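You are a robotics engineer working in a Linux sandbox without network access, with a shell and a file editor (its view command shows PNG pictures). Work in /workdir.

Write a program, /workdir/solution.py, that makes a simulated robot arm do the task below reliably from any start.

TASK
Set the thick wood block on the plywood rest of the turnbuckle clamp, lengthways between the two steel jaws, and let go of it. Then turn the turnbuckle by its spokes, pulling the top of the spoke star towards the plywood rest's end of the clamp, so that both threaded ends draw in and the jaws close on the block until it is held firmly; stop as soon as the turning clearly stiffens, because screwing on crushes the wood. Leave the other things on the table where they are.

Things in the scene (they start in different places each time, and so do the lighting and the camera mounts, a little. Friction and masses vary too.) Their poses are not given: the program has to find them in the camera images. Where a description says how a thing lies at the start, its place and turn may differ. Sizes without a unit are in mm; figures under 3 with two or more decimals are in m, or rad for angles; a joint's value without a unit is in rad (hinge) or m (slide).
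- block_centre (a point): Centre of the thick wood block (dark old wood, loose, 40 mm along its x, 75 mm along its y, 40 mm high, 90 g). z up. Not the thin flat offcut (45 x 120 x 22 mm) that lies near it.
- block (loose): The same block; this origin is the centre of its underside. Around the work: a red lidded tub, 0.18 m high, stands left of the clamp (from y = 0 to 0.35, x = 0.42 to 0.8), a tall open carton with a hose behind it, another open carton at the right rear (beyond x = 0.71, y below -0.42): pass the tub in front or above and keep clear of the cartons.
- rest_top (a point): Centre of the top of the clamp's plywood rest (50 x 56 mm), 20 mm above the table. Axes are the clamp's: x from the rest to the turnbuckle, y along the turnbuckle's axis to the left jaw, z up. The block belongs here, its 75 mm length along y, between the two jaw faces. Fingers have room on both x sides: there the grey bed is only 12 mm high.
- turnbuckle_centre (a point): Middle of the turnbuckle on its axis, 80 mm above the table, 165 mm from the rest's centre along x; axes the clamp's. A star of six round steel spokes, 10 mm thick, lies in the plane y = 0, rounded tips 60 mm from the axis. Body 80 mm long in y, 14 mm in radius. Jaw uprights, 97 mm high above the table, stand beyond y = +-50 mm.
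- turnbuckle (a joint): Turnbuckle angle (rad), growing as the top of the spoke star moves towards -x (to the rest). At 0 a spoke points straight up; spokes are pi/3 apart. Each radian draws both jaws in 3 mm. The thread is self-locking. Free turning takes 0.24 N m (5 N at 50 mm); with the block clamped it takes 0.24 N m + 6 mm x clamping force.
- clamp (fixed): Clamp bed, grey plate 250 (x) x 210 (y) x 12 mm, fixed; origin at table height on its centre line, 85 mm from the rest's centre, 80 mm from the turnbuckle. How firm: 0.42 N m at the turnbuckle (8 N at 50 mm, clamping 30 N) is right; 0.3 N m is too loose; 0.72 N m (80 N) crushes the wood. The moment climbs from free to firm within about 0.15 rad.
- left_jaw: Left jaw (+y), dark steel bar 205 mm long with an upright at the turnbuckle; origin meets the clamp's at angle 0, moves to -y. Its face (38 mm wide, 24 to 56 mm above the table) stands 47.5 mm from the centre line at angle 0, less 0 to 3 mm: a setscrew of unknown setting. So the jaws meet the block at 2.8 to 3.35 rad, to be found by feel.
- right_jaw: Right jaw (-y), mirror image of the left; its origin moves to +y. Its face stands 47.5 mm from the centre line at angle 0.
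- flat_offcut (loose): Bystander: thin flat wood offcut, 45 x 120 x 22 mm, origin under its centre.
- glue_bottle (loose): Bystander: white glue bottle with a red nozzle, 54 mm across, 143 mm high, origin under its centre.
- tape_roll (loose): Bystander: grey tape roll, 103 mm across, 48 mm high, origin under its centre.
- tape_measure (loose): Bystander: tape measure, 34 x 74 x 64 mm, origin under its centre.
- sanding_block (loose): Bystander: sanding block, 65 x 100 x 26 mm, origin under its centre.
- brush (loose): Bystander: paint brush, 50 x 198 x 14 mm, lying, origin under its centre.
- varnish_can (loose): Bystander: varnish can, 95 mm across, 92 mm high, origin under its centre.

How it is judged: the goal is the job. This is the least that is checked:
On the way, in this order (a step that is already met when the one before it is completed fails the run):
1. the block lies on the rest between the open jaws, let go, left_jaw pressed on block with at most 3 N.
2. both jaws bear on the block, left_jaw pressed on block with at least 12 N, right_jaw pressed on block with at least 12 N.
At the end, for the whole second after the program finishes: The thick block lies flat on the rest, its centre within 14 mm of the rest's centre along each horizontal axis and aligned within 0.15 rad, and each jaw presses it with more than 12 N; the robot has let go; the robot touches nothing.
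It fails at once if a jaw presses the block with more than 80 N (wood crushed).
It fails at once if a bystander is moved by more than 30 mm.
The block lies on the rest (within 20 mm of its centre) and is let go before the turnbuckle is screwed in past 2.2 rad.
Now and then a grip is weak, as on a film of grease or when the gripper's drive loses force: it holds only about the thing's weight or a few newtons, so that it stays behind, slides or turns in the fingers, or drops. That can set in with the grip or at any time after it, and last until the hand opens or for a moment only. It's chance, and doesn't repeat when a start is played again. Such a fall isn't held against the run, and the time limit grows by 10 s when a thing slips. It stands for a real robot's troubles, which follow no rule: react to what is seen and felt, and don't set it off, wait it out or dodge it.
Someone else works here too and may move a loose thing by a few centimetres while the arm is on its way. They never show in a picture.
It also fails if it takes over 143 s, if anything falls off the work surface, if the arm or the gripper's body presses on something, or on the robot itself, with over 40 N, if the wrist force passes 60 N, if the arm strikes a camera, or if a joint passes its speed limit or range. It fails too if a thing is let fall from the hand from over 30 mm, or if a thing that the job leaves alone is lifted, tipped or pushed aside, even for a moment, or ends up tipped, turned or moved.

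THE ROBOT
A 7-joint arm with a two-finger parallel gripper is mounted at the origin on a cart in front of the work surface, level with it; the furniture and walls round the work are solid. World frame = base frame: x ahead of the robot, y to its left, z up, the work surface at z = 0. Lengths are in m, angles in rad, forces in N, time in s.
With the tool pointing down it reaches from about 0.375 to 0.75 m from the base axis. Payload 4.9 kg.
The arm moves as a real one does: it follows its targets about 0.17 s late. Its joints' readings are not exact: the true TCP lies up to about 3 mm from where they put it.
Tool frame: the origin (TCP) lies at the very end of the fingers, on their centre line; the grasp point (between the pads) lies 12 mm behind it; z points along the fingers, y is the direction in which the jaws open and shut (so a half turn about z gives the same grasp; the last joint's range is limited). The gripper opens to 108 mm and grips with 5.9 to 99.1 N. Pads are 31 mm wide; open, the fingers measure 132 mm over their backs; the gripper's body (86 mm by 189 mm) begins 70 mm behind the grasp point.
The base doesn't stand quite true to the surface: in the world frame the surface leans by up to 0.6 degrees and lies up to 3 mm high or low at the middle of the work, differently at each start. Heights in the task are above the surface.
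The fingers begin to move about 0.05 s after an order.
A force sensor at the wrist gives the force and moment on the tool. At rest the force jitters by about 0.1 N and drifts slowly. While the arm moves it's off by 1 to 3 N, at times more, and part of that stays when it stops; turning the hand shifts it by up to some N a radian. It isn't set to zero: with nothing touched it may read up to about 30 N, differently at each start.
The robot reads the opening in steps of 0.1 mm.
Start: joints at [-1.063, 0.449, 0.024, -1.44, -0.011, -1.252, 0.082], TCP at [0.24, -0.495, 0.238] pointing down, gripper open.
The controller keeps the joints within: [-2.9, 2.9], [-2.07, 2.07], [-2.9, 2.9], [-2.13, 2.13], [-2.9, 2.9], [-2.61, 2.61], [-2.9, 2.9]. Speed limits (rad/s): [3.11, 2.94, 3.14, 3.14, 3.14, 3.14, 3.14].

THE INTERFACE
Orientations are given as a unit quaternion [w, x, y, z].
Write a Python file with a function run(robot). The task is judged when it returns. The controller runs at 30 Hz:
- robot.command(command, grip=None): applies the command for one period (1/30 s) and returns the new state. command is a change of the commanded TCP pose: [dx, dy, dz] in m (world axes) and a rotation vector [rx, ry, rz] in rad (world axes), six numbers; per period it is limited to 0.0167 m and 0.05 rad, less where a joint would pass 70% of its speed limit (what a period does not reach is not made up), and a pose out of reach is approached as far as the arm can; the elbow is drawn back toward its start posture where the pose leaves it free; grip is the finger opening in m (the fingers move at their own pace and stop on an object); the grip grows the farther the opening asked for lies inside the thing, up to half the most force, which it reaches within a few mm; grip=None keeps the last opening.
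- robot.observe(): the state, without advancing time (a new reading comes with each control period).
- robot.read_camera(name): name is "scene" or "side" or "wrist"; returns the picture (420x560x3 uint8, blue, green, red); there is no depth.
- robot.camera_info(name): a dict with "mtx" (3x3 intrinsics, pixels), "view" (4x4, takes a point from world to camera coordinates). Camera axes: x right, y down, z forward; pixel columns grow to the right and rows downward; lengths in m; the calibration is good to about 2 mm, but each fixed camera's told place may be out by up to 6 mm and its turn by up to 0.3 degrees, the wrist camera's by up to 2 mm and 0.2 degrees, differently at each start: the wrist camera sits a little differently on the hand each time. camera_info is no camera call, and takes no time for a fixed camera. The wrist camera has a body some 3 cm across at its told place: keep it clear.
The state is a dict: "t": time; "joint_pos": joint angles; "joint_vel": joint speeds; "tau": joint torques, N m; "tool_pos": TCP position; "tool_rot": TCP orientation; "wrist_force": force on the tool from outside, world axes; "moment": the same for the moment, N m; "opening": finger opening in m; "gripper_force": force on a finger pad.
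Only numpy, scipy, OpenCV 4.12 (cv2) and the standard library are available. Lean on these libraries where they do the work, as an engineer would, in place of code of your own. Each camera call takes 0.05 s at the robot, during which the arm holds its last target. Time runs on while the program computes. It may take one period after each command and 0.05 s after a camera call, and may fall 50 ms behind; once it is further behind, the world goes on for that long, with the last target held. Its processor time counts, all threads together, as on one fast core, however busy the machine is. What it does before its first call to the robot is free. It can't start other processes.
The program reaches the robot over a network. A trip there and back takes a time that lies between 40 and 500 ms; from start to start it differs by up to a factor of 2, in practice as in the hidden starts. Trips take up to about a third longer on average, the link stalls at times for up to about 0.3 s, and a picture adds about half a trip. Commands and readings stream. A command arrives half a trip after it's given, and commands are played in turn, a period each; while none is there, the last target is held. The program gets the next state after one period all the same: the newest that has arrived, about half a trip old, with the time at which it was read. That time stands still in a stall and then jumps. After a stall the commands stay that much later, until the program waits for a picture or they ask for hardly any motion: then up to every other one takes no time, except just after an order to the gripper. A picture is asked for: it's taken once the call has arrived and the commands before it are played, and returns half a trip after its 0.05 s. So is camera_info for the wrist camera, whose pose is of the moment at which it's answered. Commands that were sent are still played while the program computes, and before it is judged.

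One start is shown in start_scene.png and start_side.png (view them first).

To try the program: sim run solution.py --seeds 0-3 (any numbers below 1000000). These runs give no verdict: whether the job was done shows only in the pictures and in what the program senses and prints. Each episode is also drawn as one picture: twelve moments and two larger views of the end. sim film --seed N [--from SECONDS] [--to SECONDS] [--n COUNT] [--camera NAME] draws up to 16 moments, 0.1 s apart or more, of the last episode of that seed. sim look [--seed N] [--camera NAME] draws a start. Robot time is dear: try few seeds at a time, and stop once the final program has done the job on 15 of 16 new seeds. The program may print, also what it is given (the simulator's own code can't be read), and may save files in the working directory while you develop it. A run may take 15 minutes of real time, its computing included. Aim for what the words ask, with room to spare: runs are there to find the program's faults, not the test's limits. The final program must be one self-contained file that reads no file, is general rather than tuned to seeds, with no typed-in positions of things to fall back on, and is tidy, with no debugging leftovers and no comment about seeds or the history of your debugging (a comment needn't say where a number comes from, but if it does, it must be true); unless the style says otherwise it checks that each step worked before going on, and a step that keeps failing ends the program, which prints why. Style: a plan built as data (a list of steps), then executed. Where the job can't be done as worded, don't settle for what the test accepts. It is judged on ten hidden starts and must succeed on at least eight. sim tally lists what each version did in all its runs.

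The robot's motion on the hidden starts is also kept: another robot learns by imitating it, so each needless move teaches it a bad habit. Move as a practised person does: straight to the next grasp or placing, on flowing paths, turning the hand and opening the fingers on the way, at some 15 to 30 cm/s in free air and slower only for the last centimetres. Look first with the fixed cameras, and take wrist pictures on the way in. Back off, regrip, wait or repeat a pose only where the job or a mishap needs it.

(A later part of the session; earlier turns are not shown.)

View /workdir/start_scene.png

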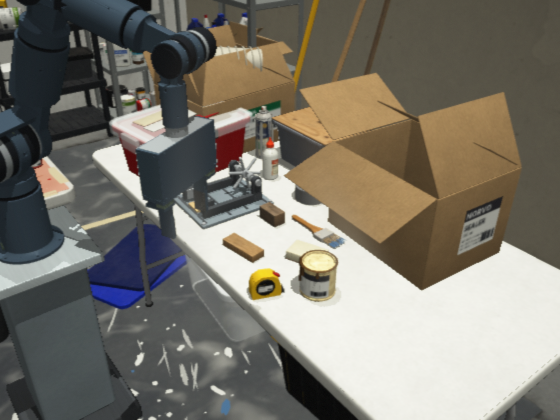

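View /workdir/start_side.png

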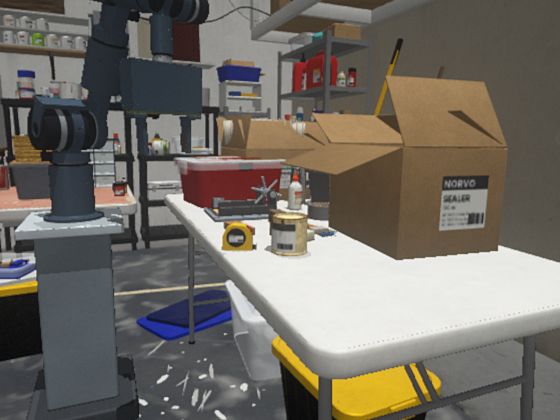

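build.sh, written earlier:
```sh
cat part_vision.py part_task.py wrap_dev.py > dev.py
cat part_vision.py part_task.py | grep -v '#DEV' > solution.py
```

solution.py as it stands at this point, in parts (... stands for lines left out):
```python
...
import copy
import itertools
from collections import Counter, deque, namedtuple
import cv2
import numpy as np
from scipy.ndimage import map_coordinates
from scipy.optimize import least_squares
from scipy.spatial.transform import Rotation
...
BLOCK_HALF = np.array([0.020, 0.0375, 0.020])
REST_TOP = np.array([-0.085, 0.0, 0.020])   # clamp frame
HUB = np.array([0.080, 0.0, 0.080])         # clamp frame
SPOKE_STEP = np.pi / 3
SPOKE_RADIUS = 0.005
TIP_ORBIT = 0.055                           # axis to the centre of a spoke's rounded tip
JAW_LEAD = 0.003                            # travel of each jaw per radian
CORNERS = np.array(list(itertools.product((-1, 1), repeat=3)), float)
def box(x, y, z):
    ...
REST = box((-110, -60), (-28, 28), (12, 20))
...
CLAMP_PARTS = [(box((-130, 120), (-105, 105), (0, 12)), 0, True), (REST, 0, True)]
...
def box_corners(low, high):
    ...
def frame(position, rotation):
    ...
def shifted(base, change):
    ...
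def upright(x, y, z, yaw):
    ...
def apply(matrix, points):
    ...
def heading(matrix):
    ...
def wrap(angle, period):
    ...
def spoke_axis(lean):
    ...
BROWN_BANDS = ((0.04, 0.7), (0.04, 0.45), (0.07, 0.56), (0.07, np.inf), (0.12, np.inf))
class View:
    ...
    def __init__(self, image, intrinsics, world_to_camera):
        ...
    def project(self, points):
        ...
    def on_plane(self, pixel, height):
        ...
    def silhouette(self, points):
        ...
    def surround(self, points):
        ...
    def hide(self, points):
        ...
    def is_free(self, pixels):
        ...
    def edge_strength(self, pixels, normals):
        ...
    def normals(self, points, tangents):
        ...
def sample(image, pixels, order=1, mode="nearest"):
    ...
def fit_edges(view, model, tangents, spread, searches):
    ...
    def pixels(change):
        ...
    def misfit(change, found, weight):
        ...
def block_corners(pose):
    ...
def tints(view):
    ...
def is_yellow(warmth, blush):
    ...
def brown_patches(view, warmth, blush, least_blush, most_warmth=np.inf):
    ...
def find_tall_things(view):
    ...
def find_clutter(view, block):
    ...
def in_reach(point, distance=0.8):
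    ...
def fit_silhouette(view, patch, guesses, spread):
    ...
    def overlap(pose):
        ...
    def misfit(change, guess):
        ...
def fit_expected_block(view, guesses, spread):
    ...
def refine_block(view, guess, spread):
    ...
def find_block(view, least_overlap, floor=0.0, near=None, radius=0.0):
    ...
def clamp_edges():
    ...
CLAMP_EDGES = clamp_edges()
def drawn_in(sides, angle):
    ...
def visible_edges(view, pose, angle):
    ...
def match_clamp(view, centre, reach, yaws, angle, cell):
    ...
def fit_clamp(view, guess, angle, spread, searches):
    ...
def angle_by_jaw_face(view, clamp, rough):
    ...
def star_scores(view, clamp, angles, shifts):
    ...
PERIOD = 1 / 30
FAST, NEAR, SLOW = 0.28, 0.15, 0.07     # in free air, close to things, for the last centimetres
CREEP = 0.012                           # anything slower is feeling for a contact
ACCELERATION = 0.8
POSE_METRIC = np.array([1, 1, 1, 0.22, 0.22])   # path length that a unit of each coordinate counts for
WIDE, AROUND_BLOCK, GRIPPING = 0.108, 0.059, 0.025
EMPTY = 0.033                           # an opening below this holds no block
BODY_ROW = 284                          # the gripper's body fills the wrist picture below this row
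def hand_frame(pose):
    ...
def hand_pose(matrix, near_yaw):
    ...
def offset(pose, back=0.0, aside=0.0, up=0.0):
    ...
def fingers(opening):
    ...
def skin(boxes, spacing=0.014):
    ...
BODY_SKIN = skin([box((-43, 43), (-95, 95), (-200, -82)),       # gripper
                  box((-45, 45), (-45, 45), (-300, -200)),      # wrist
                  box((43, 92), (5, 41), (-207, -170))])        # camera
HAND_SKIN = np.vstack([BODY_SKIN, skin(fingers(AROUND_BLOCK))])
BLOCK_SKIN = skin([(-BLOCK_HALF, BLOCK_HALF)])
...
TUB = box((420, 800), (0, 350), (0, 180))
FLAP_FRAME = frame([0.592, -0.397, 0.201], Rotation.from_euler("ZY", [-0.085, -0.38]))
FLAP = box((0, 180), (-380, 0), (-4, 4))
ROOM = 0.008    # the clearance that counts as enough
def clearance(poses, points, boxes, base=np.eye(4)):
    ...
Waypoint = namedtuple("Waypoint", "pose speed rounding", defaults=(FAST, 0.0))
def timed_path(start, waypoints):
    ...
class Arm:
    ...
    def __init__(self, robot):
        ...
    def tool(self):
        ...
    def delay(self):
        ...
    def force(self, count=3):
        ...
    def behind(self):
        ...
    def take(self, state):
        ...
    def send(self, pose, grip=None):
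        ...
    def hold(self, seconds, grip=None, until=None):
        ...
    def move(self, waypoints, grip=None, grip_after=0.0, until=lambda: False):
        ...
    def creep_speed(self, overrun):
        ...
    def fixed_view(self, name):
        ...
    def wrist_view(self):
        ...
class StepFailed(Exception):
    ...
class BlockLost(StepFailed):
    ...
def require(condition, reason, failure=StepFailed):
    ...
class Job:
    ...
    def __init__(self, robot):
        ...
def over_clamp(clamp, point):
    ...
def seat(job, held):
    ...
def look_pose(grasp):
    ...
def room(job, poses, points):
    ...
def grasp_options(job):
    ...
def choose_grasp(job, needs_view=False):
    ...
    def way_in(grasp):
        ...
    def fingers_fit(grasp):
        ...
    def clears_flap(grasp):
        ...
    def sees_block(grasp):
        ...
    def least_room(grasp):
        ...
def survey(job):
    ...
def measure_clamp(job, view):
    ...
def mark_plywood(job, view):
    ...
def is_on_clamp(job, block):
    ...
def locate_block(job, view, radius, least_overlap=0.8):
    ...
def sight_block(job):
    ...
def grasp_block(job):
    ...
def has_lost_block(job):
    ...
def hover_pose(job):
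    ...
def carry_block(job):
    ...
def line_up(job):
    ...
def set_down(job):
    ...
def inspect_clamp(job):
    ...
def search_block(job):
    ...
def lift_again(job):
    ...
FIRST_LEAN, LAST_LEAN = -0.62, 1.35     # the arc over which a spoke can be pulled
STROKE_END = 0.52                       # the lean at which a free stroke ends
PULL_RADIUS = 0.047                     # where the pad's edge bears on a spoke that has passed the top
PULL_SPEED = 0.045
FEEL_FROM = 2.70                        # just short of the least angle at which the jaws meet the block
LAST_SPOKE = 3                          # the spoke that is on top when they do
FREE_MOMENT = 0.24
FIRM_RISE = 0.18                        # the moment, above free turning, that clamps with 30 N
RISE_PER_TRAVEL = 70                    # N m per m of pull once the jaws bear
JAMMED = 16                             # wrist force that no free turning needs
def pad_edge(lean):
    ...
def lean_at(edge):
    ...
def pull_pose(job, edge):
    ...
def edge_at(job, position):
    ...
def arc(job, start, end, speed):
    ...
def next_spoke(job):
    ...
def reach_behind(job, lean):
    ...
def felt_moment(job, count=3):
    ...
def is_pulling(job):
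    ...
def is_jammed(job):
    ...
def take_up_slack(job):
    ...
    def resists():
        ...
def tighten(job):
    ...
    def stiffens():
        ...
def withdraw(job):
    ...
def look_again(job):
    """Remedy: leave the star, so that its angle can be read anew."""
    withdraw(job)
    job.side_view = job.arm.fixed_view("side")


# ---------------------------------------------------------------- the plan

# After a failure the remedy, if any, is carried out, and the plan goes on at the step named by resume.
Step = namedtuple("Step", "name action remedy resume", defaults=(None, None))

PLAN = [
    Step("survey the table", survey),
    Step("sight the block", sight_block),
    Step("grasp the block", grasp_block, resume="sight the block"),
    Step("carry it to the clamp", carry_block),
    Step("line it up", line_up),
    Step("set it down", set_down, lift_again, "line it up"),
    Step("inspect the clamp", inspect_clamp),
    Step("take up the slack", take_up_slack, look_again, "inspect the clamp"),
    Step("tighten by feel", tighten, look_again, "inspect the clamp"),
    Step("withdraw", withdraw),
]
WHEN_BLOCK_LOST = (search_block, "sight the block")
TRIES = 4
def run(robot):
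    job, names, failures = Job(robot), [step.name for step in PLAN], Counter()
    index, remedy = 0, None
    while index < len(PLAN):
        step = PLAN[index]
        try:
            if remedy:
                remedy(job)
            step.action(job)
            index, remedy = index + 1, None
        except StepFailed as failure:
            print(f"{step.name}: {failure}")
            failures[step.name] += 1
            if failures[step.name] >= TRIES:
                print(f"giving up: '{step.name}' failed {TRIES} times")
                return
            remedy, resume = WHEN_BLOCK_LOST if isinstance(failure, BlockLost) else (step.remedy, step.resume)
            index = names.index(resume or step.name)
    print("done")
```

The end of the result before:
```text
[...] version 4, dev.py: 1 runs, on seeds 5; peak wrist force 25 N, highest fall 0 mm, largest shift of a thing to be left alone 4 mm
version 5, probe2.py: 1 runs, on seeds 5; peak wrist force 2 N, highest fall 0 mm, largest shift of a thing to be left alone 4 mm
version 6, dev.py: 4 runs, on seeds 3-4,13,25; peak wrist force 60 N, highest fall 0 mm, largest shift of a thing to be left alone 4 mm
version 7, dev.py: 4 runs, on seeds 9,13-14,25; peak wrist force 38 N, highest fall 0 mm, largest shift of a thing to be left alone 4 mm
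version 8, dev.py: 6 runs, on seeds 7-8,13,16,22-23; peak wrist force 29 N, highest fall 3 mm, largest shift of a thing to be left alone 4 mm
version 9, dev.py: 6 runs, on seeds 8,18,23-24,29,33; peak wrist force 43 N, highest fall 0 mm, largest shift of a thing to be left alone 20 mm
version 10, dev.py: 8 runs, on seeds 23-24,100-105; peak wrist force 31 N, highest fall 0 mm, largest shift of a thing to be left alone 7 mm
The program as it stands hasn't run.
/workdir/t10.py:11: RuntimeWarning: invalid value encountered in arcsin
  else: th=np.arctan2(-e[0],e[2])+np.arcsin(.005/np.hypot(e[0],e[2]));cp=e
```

```bash
cd /workdir && sed -n 322,372p part_task.py; ls; ls -t data | head -20; cat wrap_dev.py; cat build.sh; sim --help; sim run --help
```

```bash
cd /workdir && grep -l "seed" /tmp/bash_jobs.*/*/stdout | xargs ls -t | head -5 | while read f; do echo "== $f"; grep -i -e "seed" $f | cut -c1-260 | head -30; done
```

```text

def is_on_clamp(job, block):
    x, y, _ = apply(np.linalg.inv(job.clamp), block[:3, 3])
    return abs(x) < 0.14 and abs(y) < 0.115


def locate_block(job, view, radius, least_overlap=0.8):
    """Find the block within radius of where it last was."""
    mark_plywood(job, view)
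    floor = apply(job.clamp, REST_TOP)[2] if is_on_clamp(job, job.block) else 0.0
    block = find_block(view, least_overlap, floor, job.block[:3, 3], radius)
    require(block is not None, "the block is not where it was expected", BlockLost)
    job.block = block


def sight_block(job):
    job.clutter = np.empty((0, 3))
    grasp = choose_grasp(job, needs_view=True)
    job.arm.move([Waypoint(look_pose(grasp_options(job)[0] if grasp is None else grasp))], grip=AROUND_BLOCK)
    print('scene block',job.block[:3,3],heading(job.block))  #DEV
    view = job.arm.wrist_view()
    locate_block(job, view, 0.09)
    spread = [0.003, 0.003, 0.004, 0, 0, 0.05]
    if is_on_clamp(job, job.block):     # after a fall it may lie raised or aslant there
        spread = [0.005, 0.005, 0.005, 0.05, 0.02, 0.05]
        guesses = [shifted(job.block, [0, 0, rise, pitch, 0, 0]) for rise in (0, 0.015) for pitch in (0, -0.5, 0.5)]
        job.block = fit_expected_block(view, guesses, spread)[1]
    job.block = refine_block(view, job.block, spread)
    if not is_on_clamp(job, job.block):
        job.clutter = find_clutter(view, job.block)
    print('wrist block',job.block[:3,3],heading(job.block),job.block[2,:2],len(job.clutter))  #DEV


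def grasp_block(job):
    arm, grasp = job.arm, choose_grasp(job)
    require(grasp is not None, "the hand has no room to grasp the block")
    print('grasp',grasp)  #DEV
    job.held = np.linalg.inv(hand_frame(grasp)) @ job.block
    job.unloaded = arm.force(2)
    route = [Waypoint(look_pose(grasp), FAST, 0.02)] if np.abs(grasp - arm.pose)[3:].max() > 0.5 else []
    route += [Waypoint(offset(grasp, back=0.045), NEAR, 0.02), Waypoint(grasp, SLOW)]
    blocked = arm.move(route, until=lambda: (arm.force(2) - job.unloaded)[2] > 8)
    require(not blocked, "a finger met something on its way down", BlockLost)
    arm.hold(0.1)
    arm.hold(1.5, GRIPPING, until=lambda: arm.state["opening"] < 0.0408)
    require(EMPTY < arm.state["opening"] < 0.047, "the fingers did not close on the block", BlockLost)


def has_lost_block(job):
    """Whether the fingers have closed on nothing; while they have not, keeps track of where the block is."""
    if job.arm.state["opening"] < EMPTY:
build.sh
common.py
data
dev.py
old
part_task.py
part_vision.py
pics
probe0.py
probe1.py
probe2.py
solution.py
start_scene.png
start_side.png
t1.py
t10.py
t11.py
t12.py
t13.py
t14.py
t15.py
t16.py
t17.py
t18.py
t19.py
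t2.py
t20.py
t21.py
t3.py
t4.py
t5.py
t6.py
t7.py
t8.py
t9.py
wrap_dev.py
r_21524_2912.pkl
r_21510_2891.pkl
r_21511_2894.pkl
r_21509_2888.pkl
r_21451_2842.pkl
r_21451_2839.pkl
r_21451_2841.pkl
r_21451_2840.pkl
p1_5_1189.pkl
p1_4_1186.pkl
p1_3_1155.pkl
p1_2_1159.pkl
p1_1_1153.pkl
p1_0_1157.pkl
p0_0.pkl


_run = run
def run(robot):
    import pickle, os, time, traceback
    np.set_printoptions(precision=4, suppress=True, linewidth=160)
    name = '/workdir/data/r_%05d_%d.pkl' % (time.time() % 1e5, os.getpid())
    f = open(name, 'wb', buffering=0); print(name)
    def put(*a): f.write(pickle.dumps(a))
    J = []
    class W:
        def command(s, c, grip=None):
            st = robot.command(c, grip); put('log', J[0].arm.pose.copy(), grip, st, J[0].clamp); return st
        def observe(s): return robot.observe()
        def read_camera(s, n):
            im = robot.read_camera(n); put('pic', n, im, robot.observe(), J[0].clamp, J[0].block, J[0].held); return im
        def camera_info(s, n):
            i = robot.camera_info(n); put('info', n, i, robot.observe()); return i
    global Job
    J0 = Job
    def mk(r):
        J.append(J0(r)); return J[0]
    Job = mk
    try: _run(W())
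    except Exception: traceback.print_exc(file=__import__('sys').stdout)
cat part_vision.py part_task.py wrap_dev.py > dev.py
cat part_vision.py part_task.py | grep -v '#DEV' > solution.py
usage: sim [-h] {run,look,film,tally} ...

positional arguments:
  {run,look,film,tally}

options:
  -h, --help            show this help message and exit
usage: sim run [-h] [--seeds SEEDS] [--film] program

positional arguments:
  program

options:
  -h, --help     show this help message and exit
  --seeds SEEDS
  --film
```

```text
== pics
== data
== old
== solution.py
== dev.py
grep: pics: Is a directory
grep: data: Is a directory
grep: old: Is a directory
```

```bash
cd /workdir && ls -lt pics | head -30; ls /tmp/bash_jobs.* | tail -5; ls -a . 
```

```text
total 47116
-rw-r--r-- 1 agent agent  800621 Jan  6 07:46 film_38_105.png
-rw-r--r-- 1 agent agent  813451 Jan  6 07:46 film_38_104.png
-rw-r--r-- 1 agent agent  798073 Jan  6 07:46 film_38_103.png
-rw-r--r-- 1 agent agent  764228 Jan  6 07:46 film_38_102.png
-rw-r--r-- 1 agent agent  871458 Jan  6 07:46 film_38_101.png
-rw-r--r-- 1 agent agent  839655 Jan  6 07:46 film_38_100.png
-rw-r--r-- 1 agent agent  763411 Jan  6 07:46 film_38_24.png
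-rw-r--r-- 1 agent agent  851530 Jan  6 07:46 film_38_23.png
-rw-r--r-- 1 agent agent 1689462 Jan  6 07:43 a.png
-rw-r--r-- 1 agent agent  876781 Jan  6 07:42 film_30_33.png
-rw-r--r-- 1 agent agent  830710 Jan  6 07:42 film_30_29.png
-rw-r--r-- 1 agent agent  740222 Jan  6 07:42 film_30_24.png
-rw-r--r-- 1 agent agent  843557 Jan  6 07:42 film_30_23.png
-rw-r--r-- 1 agent agent  796117 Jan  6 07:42 film_30_18.png
-rw-r--r-- 1 agent agent  855227 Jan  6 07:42 film_30_8.png
-rw-r--r-- 1 agent agent 3740609 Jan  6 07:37 b.png
-rw-r--r-- 1 agent agent  754867 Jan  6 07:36 film_24_23.png
-rw-r--r-- 1 agent agent  845321 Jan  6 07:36 film_24_22.png
-rw-r--r-- 1 agent agent  821162 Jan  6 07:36 film_24_16.png
-rw-r--r-- 1 agent agent  827091 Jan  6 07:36 film_24_13.png
-rw-r--r-- 1 agent agent  856286 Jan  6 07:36 film_24_8.png
-rw-r--r-- 1 agent agent  825555 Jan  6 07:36 film_24_7.png
-rw-r--r-- 1 agent agent  875344 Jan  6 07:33 film_18_25.png
-rw-r--r-- 1 agent agent  828074 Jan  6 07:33 film_18_14.png
-rw-r--r-- 1 agent agent  811089 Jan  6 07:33 film_18_13.png
-rw-r--r-- 1 agent agent  797449 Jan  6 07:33 film_18_9.png
-rw-r--r-- 1 agent agent  864481 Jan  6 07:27 film_14_25.png
-rw-r--r-- 1 agent agent  774442 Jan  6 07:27 film_14_13.png
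-rw-r--r-- 1 agent agent  795558 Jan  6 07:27 film_14_4.png
bed0b94942e4
.
..
build.sh
common.py
data
dev.py
old
part_task.py
part_vision.py
pics
probe0.py
probe1.py
probe2.py
solution.py
start_scene.png
start_side.png
t1.py
t10.py
t11.py
t12.py
t13.py
t14.py
t15.py
t16.py
t17.py
t18.py
t19.py
t2.py
t20.py
t21.py
t3.py
t4.py
t5.py
t6.py
t7.py
t8.py
t9.py
wrap_dev.py
```

```bash
cd /workdir && sim film --help; for s in 23 24 100 101 102 103 104 105; do sim film --seed $s --n 16 --camera scene; done
```

View /workdir/pics/film_38_24.png

```text
usage: sim film [-h] [--seed SEED] [--from START] [--to STOP] [--n N]
                [--camera CAMERA]

options:
  -h, --help       show this help message and exit
  --seed SEED
  --from START
  --to STOP
  --n N
  --camera CAMERA
picture: /workdir/pics/part_1_23.png
picture: /workdir/pics/part_2_24.png
picture: /workdir/pics/part_3_100.png
picture: /workdir/pics/part_4_101.png
picture: /workdir/pics/part_5_102.png
picture: /workdir/pics/part_6_103.png
picture: /workdir/pics/part_7_104.png
picture: /workdir/pics/part_8_105.png
```

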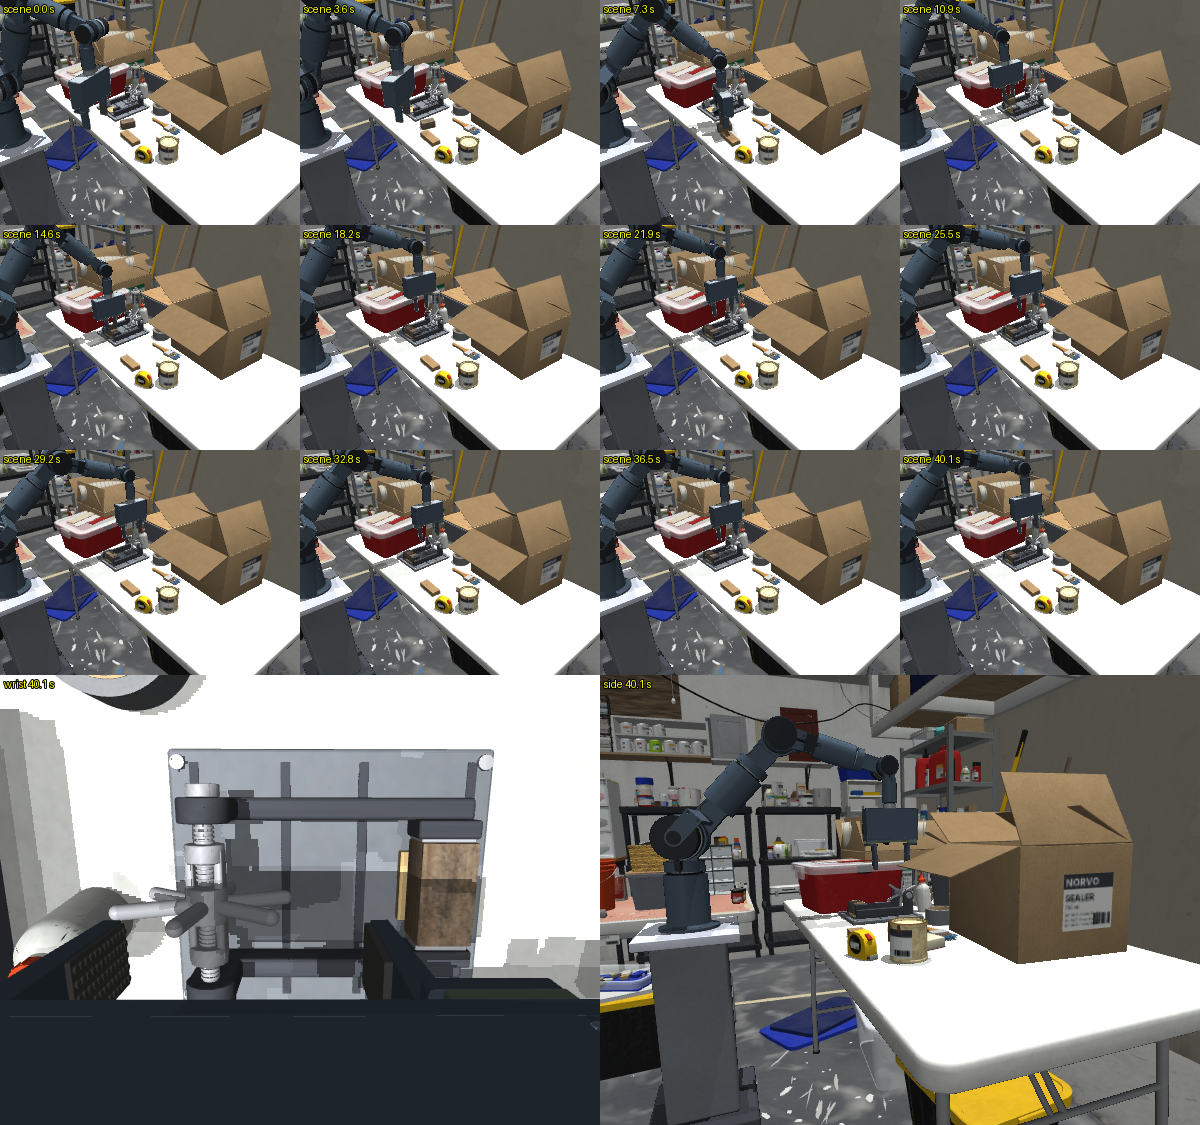

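```bash
cd /workdir && for s in 23 24 100 101 102 103 104 105; do sim film --seed $s --n 2 --camera scene; done; python3 - <<'E'
import cv2,glob
for f in sorted(glob.glob('pics/part_*'))[:20]: print(f,cv2.imread(f).shape)
E
```

```text
picture: /workdir/pics/part_9_23.png
picture: /workdir/pics/part_10_24.png
picture: /workdir/pics/part_11_100.png
picture: /workdir/pics/part_12_101.png
picture: /workdir/pics/part_13_102.png
picture: /workdir/pics/part_14_103.png
picture: /workdir/pics/part_15_104.png
picture: /workdir/pics/part_16_105.png
pics/part_0_5.png (675, 1200, 3)
pics/part_10_24.png (450, 1200, 3)
pics/part_11_100.png (450, 1200, 3)
pics/part_12_101.png (450, 1200, 3)
pics/part_13_102.png (450, 1200, 3)
pics/part_14_103.png (450, 1200, 3)
pics/part_15_104.png (450, 1200, 3)
pics/part_16_105.png (450, 1200, 3)
pics/part_1_23.png (900, 1200, 3)
pics/part_2_24.png (900, 1200, 3)
pics/part_3_100.png (900, 1200, 3)
pics/part_4_101.png (900, 1200, 3)
pics/part_5_102.png (900, 1200, 3)
pics/part_6_103.png (900, 1200, 3)
pics/part_7_104.png (900, 1200, 3)
pics/part_8_105.png (900, 1200, 3)
pics/part_9_23.png (450, 1200, 3)
```

```bash
cd /workdir && cat > t22.py <<'E'
import cv2,sys,numpy as np
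rows=[]
for f in sys.argv[1:]:
    im=cv2.imread(f);a,b=im[:,:600],im[:,600:]
    d=np.clip(cv2.absdiff(a,b).astype(int)*3,0,255).astype(np.uint8)
    c=lambda x:cv2.resize(x[170:350,190:400],None,fx=2,fy=2)
    rows.append(np.hstack([c(a),c(d)]))
while len(rows)%2: rows.append(rows[0]*0)
cv2.imwrite('pics/a.png',np.vstack([np.hstack(rows[i:i+2]) for i in range(0,len(rows),2)]))
E
python3 t22.py pics/part_9_23.png pics/part_1[0-6]_*.png
```

View /workdir/pics/a.png

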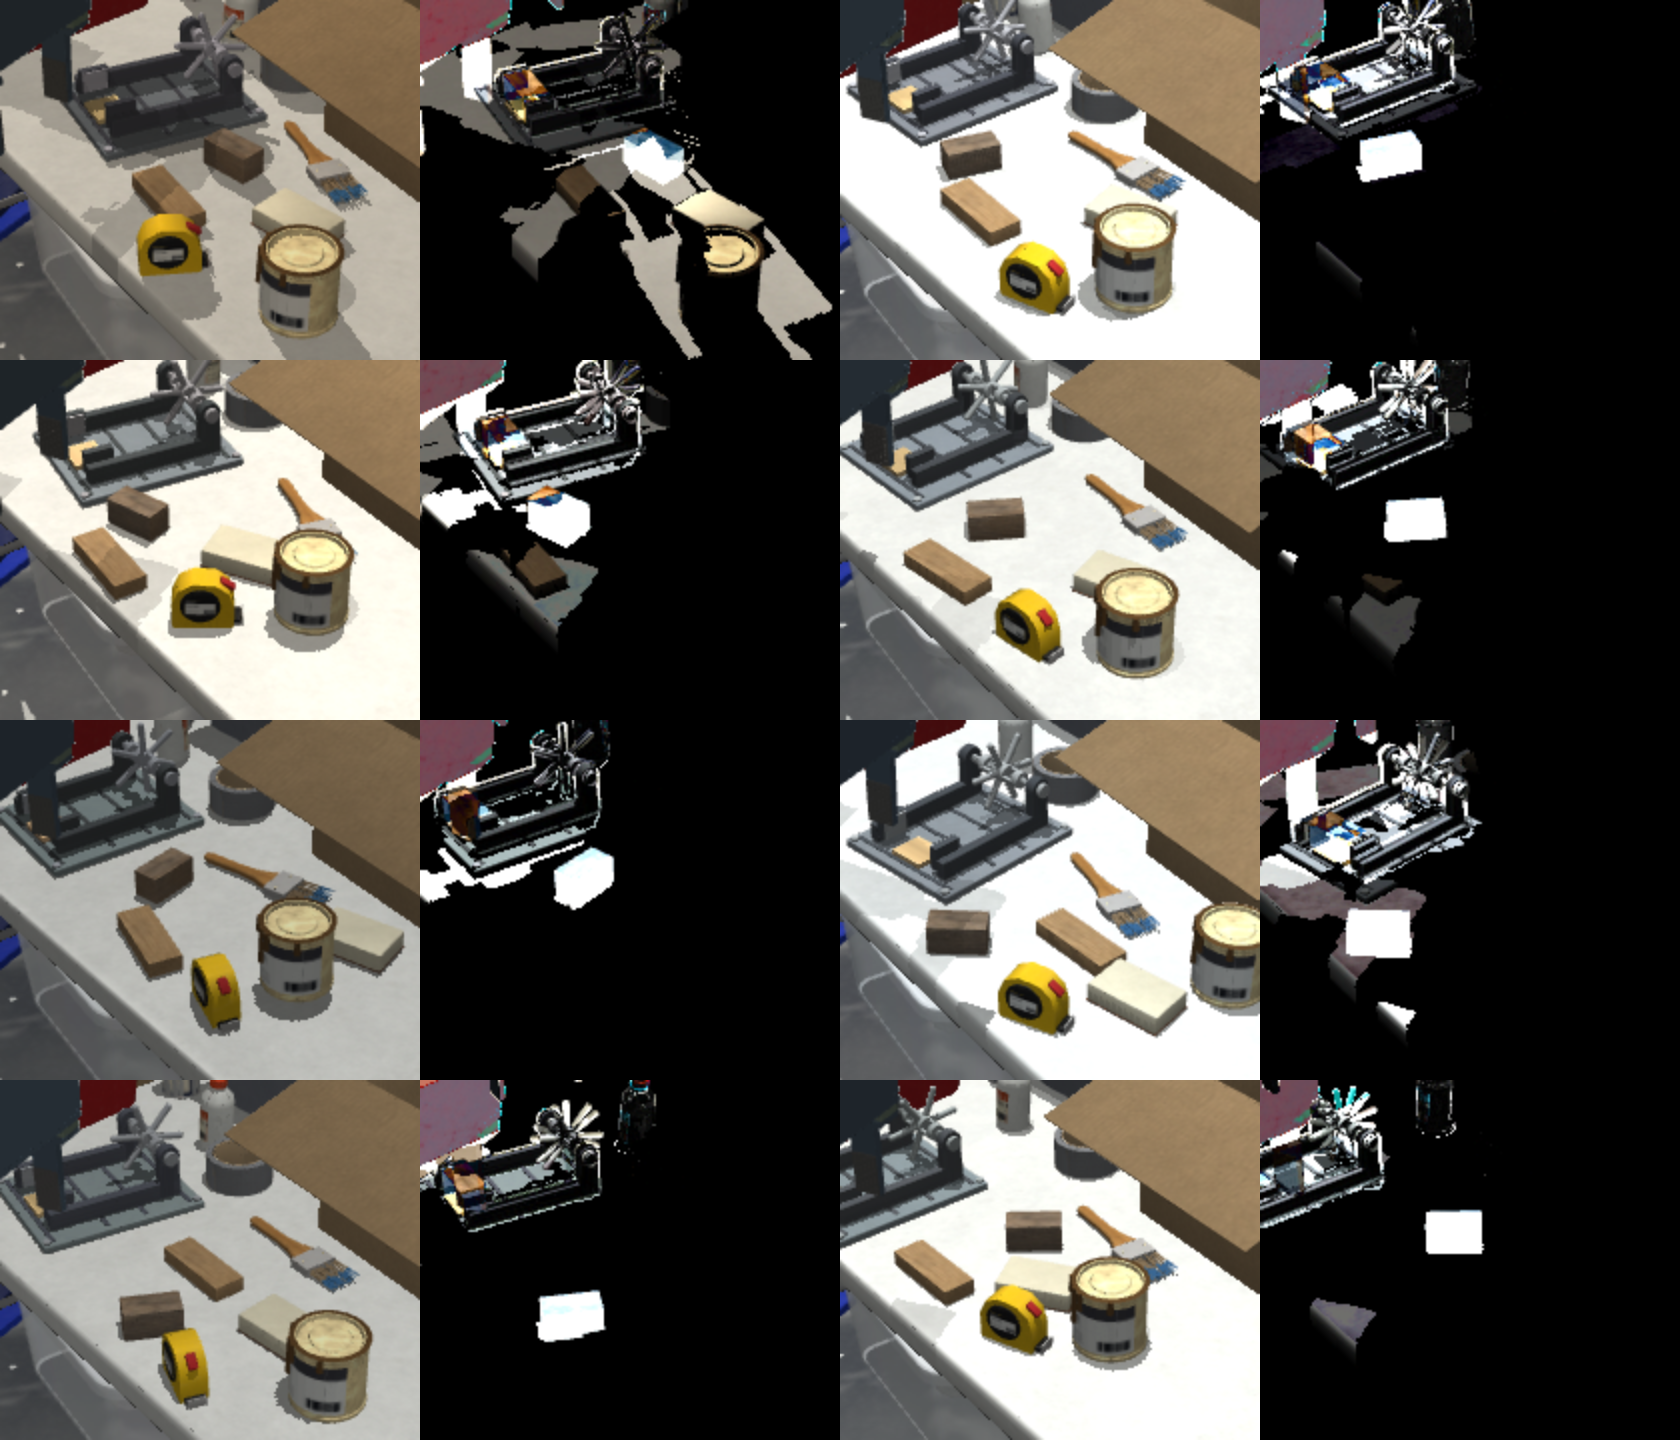

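```bash
cd /workdir && cat > t23.py <<'E'
import cv2,sys,subprocess,numpy as np
def pair(s,a,b,cam='scene'):
    o=subprocess.run(f'sim film --seed {s} --n 2 --from {a} --to {b} --camera {cam}',shell=True,capture_output=True,text=True).stdout
    im=cv2.imread(o.split()[-1]);return im[:,:600],im[:,600:]
rows=[]
for s in sys.argv[1:]:
    r=[]
    for t0,t1 in((0,0.3),(0.3,2),(2,17),(17,60)):
        a,b=pair(s,t0,t1)
        d=np.clip(cv2.absdiff(a,b).astype(int)*3,0,255).astype(np.uint8)
        r.append(cv2.resize(d[130:250,190:350],None,fx=2.5,fy=2.5))
    rows.append(np.hstack(r))
cv2.imwrite('pics/a.png',np.vstack(rows))
E
python3 t23.py 100 102 104 105
```

View /workdir/pics/a.png

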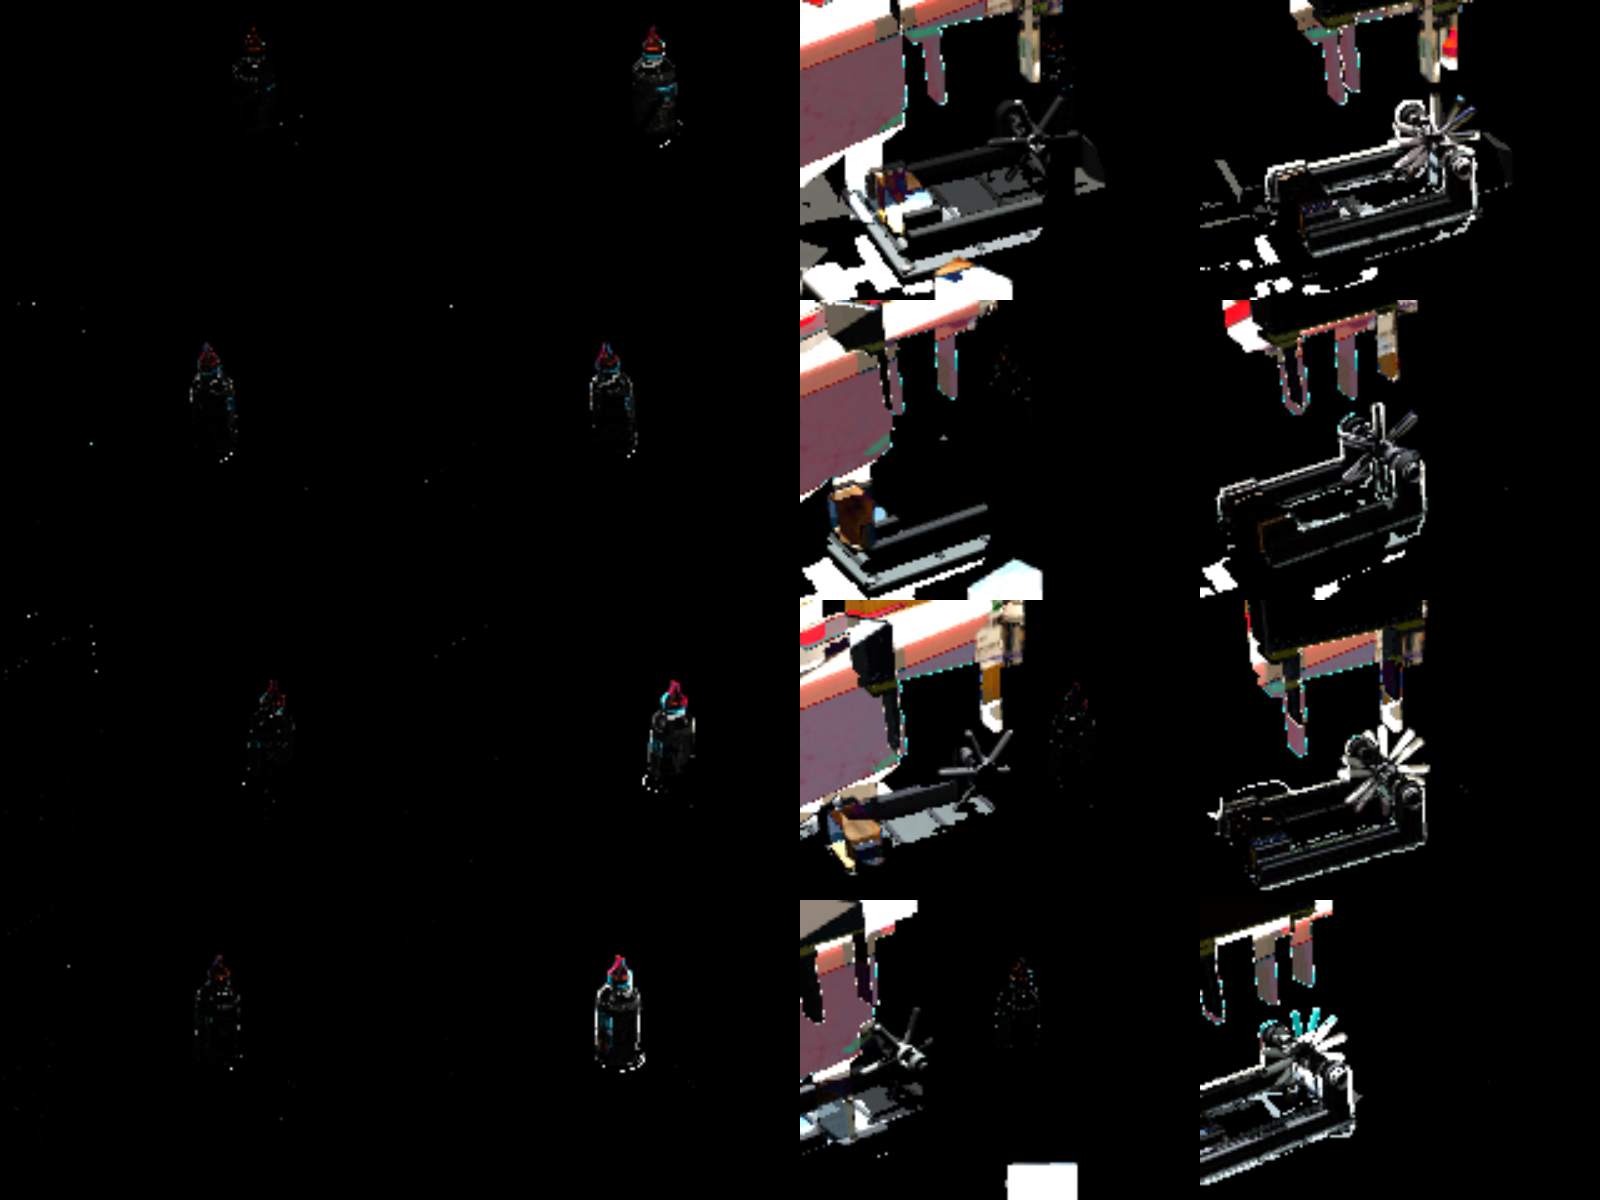

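```bash
cd /workdir && cat > idle.py <<'E'
def run(robot):
    for _ in range(60): robot.command([0]*6)
E
sim run idle.py --seeds 104-105 | cut -c1-200; sim tally | tail -3
cat > mkdrop.py <<'E'
import sys
step,after=sys.argv[1],int(sys.argv[2])
s=open('dev.py').read()
s=s.replace("            step.action(job)","            CUR[0]=step.name\n            step.action(job)")
s=s.replace("            st = robot.command(c, grip);",f"""            if CUR[0]=={step!r} or CUR[1]>{after}: CUR[1]+=1
            if {after}<CUR[1]<={after}+6: grip=0.043
            if CUR[1]=={after}+7: grip=GRIPPING
            st = robot.command(c, grip);""")
open('drop.py','w').write(s+"\nCUR=[None,0]\n")
E
python3 mkdrop.py "line it up" 0; sim run drop.py --seeds 102-103 2>&1 | cut -c1-200
```

```text
seed 104: ran (3.48 s)
  peaks (forces smoothed over 0.04 s; joint_speed as a share of its limit): {'wrist_N': 0.02, 'joint_speed': 0.0}
seed 105: ran (3.56 s)
  peaks (forces smoothed over 0.04 s; joint_speed as a share of its limit): {'wrist_N': 0.02, 'joint_speed': 0.0}
seed 104 drawn, picture: /workdir/pics/film_40_104.png
seed 105 drawn, picture: /workdir/pics/film_40_105.png
2 run
version 10, dev.py: 8 runs, on seeds 23-24,100-105; peak wrist force 31 N, highest fall 0 mm, largest shift of a thing to be left alone 7 mm
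version 11, idle.py: 2 runs, on seeds 104-105; peak wrist force 0 N, highest fall 0 mm, largest shift of a thing to be left alone 4 mm
The program as it stands hasn't run.
seed 102: ran (43.98 s, 1.28 s of it while the program computed)
  peaks (forces smoothed over 0.04 s; joint_speed as a share of its limit): {'wrist_N': 19.65, 'joint_speed': 0.46}; upsets: ['block was moved 26 mm at 3.2 s']
  printed:
    /workdir/data/r_21864_3528.pkl
    -- survey the table 0.0
    -- sight the block 1.1583
    scene block [ 0.5327 -0.3367  0.02  ] 1.8360672605244581
    wrist block [ 0.5113 -0.3303  0.0128] 1.7769263500447898 [0. 0.] 3
    -- grasp the block 4.4417
    grasp [ 0.5113 -0.3303  0.0178  0.2061  0.2   ]
    -- carry it to the clamp 6.3833
    carry 0.0 0.008
    -- line it up 9.1417
    clamp [ 0.5665 -0.1285 -0.0058] -0.082 0.81 0.80
    inhand 0.772 [-0.0036  0.0056  0.    ] [-0.      0.      0.0058]
    turned 0.893 [-0.004   0.0091 -0.0172] [ 0.7563 -0.0002  0.0007]
    refined      [-0.0043  0.009  -0.0174] [ 0.7563 -0.0005  0.0015]
    -- set it down 9.95
    touch 0.0327 0.0350 delay 0.53 gf 0.0
    -- inspect the clamp 11.05
    clamp [ 0.569 -0.128 -0.004] -0.077 1.00 0.94
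    seat 0.00 [-0.  0.  0.] -2.0018544929264963e-17
    inspect the clamp: the block does not lie square on the rest
    -- sight the block 14.35
    scene block [ 0.4026 -0.1249  0.0358] -0.2635729044279636
    wrist block [ 0.3907 -0.1182  0.0112] -0.2721768793947937 [0. 0.] 185
    -- grasp the block 16.475
    grasp [ 0.3907 -0.1182  0.0162 -1.843  -0.3   ]
    -- carry it to the clamp 18.7583
    carry 0.0 0.008
    -- line it up 20.225
    clamp [ 0.5689 -0.1249 -0.0042] -0.070 1.24 0.73
    inhand 0.981 [ 0.0002  0.0035 -0.0009] [ 0.     -0.     -0.0019]
    refined      [-0.0003  0.0026  0.0016] [ 0.     -0.     -0.0033]
    -- set it down 21.025
    touch -0.0040 -0.0062 delay 0.53 gf 16.3
    -- inspect the clamp 25.775
    clamp [ 0.5684 -0.1297 -0.0042] -0.081 1.02 0.93
    seat 0.88 [ 0.0004 -0.0016  0.    ] 0.015197622474258076
    angle by bars 1.02 jaws 0.92 -> 1.04
    -- take up the slack 27.975
    -- tighten by feel 33.4417
    felt 0.222 free 0.259 angle 3.077 t 41.2 [ 7.7017 -0.554  -7.18  ]
    the turning stiffened by 0.22 N m: clamped with about 37 N
    -- withdraw 41.1583
    done
seed 103: ran (26.42 s, 1.35 s of it while the program computed)
  peaks (forces smoothed over 0.04 s; joint_speed as a share of its limit): {'wrist_N': 1.9, 'joint_speed': 0.34}; upsets: ['block was moved 18 mm at 3.0 s']
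  printed:
    /workdir/data/r_21864_3530.pkl
    -- survey the table 0.0
    -- sight the block 1.55
    scene block [ 0.4065 -0.4384  0.02  ] 0.9616665329550281
    wrist block [ 0.4103 -0.4448  0.0122] 0.8969421117163072 [0. 0.] 0
    -- grasp the block 4.175
    grasp [ 0.4103 -0.4448  0.0172 -0.6739  0.    ]
    -- carry it to the clamp 6.4917
    carry 0.0 0.008
    -- line it up 8.4917
    clamp [ 0.5555 -0.2205 -0.0061] 0.163 0.90 0.88
    inhand 0.871 [-0.0067 -0.0005 -0.0058] [0.     0.     0.0043]
    turned 0.911 [-0.0054  0.0025 -0.0161] [ 0.4429 -0.0005  0.0036]
    refined      [-0.0059  0.0025 -0.0165] [ 0.4429 -0.0006  0.004 ]
    -- set it down 9.5833
    touch 0.0483 0.0482 delay 0.77 gf 0.0
    -- inspect the clamp 11.1333
    clamp [ 0.5564 -0.2194 -0.0051] 0.168 0.47 0.93
    seat 0.00 [ 0. -0.  0.] 1.3358931246500518e-18
    inspect the clamp: the block does not lie square on the rest
    -- sight the block 15.15
    scene block [ 0.5024 -0.5579  0.0347] 0.255199093301409
    sight the block: the block is not where it was expected
    sight the block: the block is not where it was expected
    -- sight the block 21.325
    scene block [ 0.5239 -0.54    0.02  ] 0.05096964965635059
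    sight the block: the block is not where it was expected
    sight the block: the block is not where it was expected
    giving up: 'sight the block' failed 4 times
seed 102 drawn, picture: /workdir/pics/film_42_102.png
seed 103 drawn, picture: /workdir/pics/film_42_103.png
2 run
```

View /workdir/pics/film_42_103.png

```bash
cd /workdir && sim film --seed 103 --from 8.3 --to 10.5 --n 12 --camera wrist; sim film --seed 102 --from 9 --to 11.2 --n 12 --camera wrist; sim tally | tail -2; cat common.py t17.py
```

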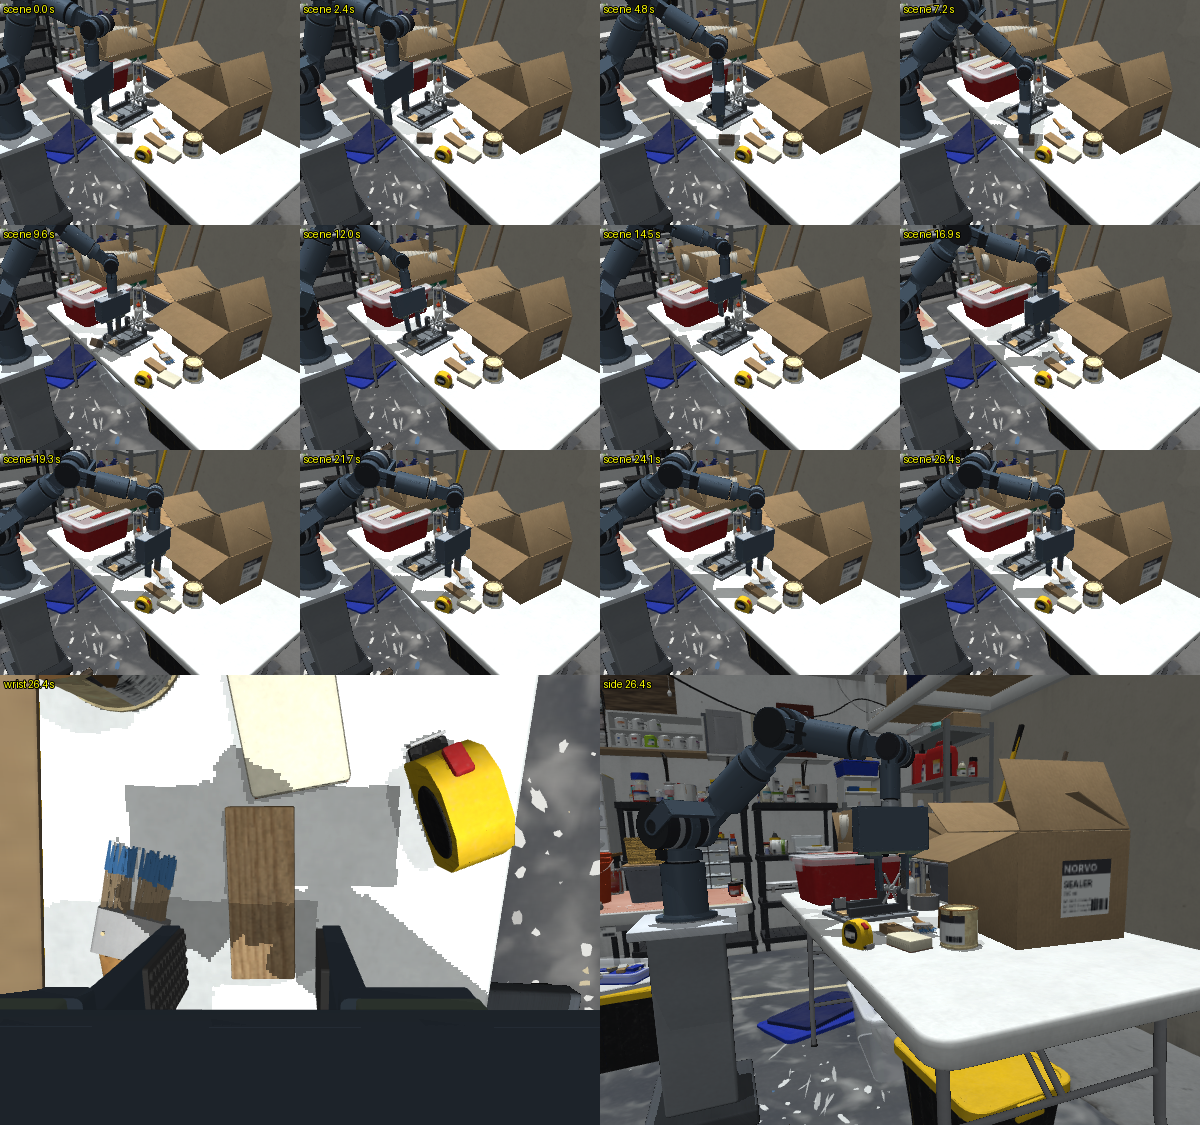

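```text
picture: /workdir/pics/part_33_103.png
picture: /workdir/pics/part_34_102.png
version 12, drop.py: 2 runs, on seeds 102-103; peak wrist force 20 N, highest fall 645 mm, largest shift of a thing to be left alone 7 mm
The program as it stands hasn't run.
import numpy as np, cv2, pickle,glob
from scipy.spatial.transform import Rotation as R
np.set_printoptions(precision=4,suppress=True,linewidth=170)
D=[pickle.load(open(f,'rb')) for f in sorted(glob.glob('data/p1_*'))]
def PM(i): return np.array(i['mtx'])@np.array(i['view'])[:3]
def bp(i,u,v,z):
    K=np.array(i['mtx']);T=np.linalg.inv(np.array(i['view']))
    r=T[:3,:3]@np.linalg.solve(K,[u,v,1]);return T[:3,3]+r*(z-T[2,3])/r[2]
def grid(I,n): 
    I=list(I)
    while len(I)%n: I.append(0*I[0])
    return np.vstack([np.hstack(I[k:k+n]) for k in range(0,len(I),n)])
def load(f):
    o=[];h=open(f,'rb')
    while True:
        try:o.append(pickle.load(h))
        except Exception:return o
# replay saved wrist pictures through the perception steps
from common import *
import sys,time
src=open('part_vision.py').read()+open('part_task.py').read();exec(src)
def T(s): return frame(s['tool_pos'],R.from_quat(s['tool_rot'],scalar_first=True))
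class Rb:
    def __init__(s,L): s.i=[l for l in L if l[0]=='info' and l[1]=='wrist'][0];s.st=s.i[3]
    def observe(s): return s.st
    def camera_info(s,n): return s.i[2]
    def read_camera(s,n): return s.im
    def command(s,*a): return dict(s.st,joint_vel=np.zeros(7))
I=[]
for f in sys.argv[1:]:
    L=load(f);rb=Rb(L);j=Job(rb);j.arm.move=lambda *a,**k:False;print(f)
    sd=[l for l in L if l[0]=='pic' and l[1]=='side'][0];si=[l for l in L if l[0]=='info' and l[1]=='side'][0][2];j.side_view=View(sd[2],si['mtx'],si['view'])
    for l in L:
        if l[0]=='pic' and l[1]=='wrist':
            rb.im,rb.st=l[2],l[3];j.clamp,j.block=l[4],l[5];j.arm.state=rb.st;j.arm.pose=hand_pose(T(rb.st),-1.5);o=rb.st['opening']
            kind=line_up if o<.045 else inspect_clamp if rb.st['tool_pos'][2]>.15 else sight_block
            j.held=l[6];print('--',kind.__name__,rb.st['t']);t=time.process_time()
            try: kind(j)
            except StepFailed as e: print('FAIL',e)
            print('   cpu %.2f'%(time.process_time()-t))
            v=j.arm.wrist_view();im=l[2][:315].copy();px=v.project(block_corners(j.block))
            for a in range(8):
                for b in(1,2,4):
                    if not a&b: cv2.line(im,tuple((px[a]*16).astype(int)),tuple((px[a|b]*16).astype(int)),(0,255,0),1,cv2.LINE_AA,4)
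            cv2.putText(im,'%s %.1f'%(f[-8:-4],l[3]['t']),(5,20),0,.6,(0,0,255),2);I.append(im)
cv2.imwrite('pics/a.png',grid(I,3 if len(I)<16 else 4))
```

View /workdir/pics/part_33_103.png

View /workdir/pics/part_34_102.png

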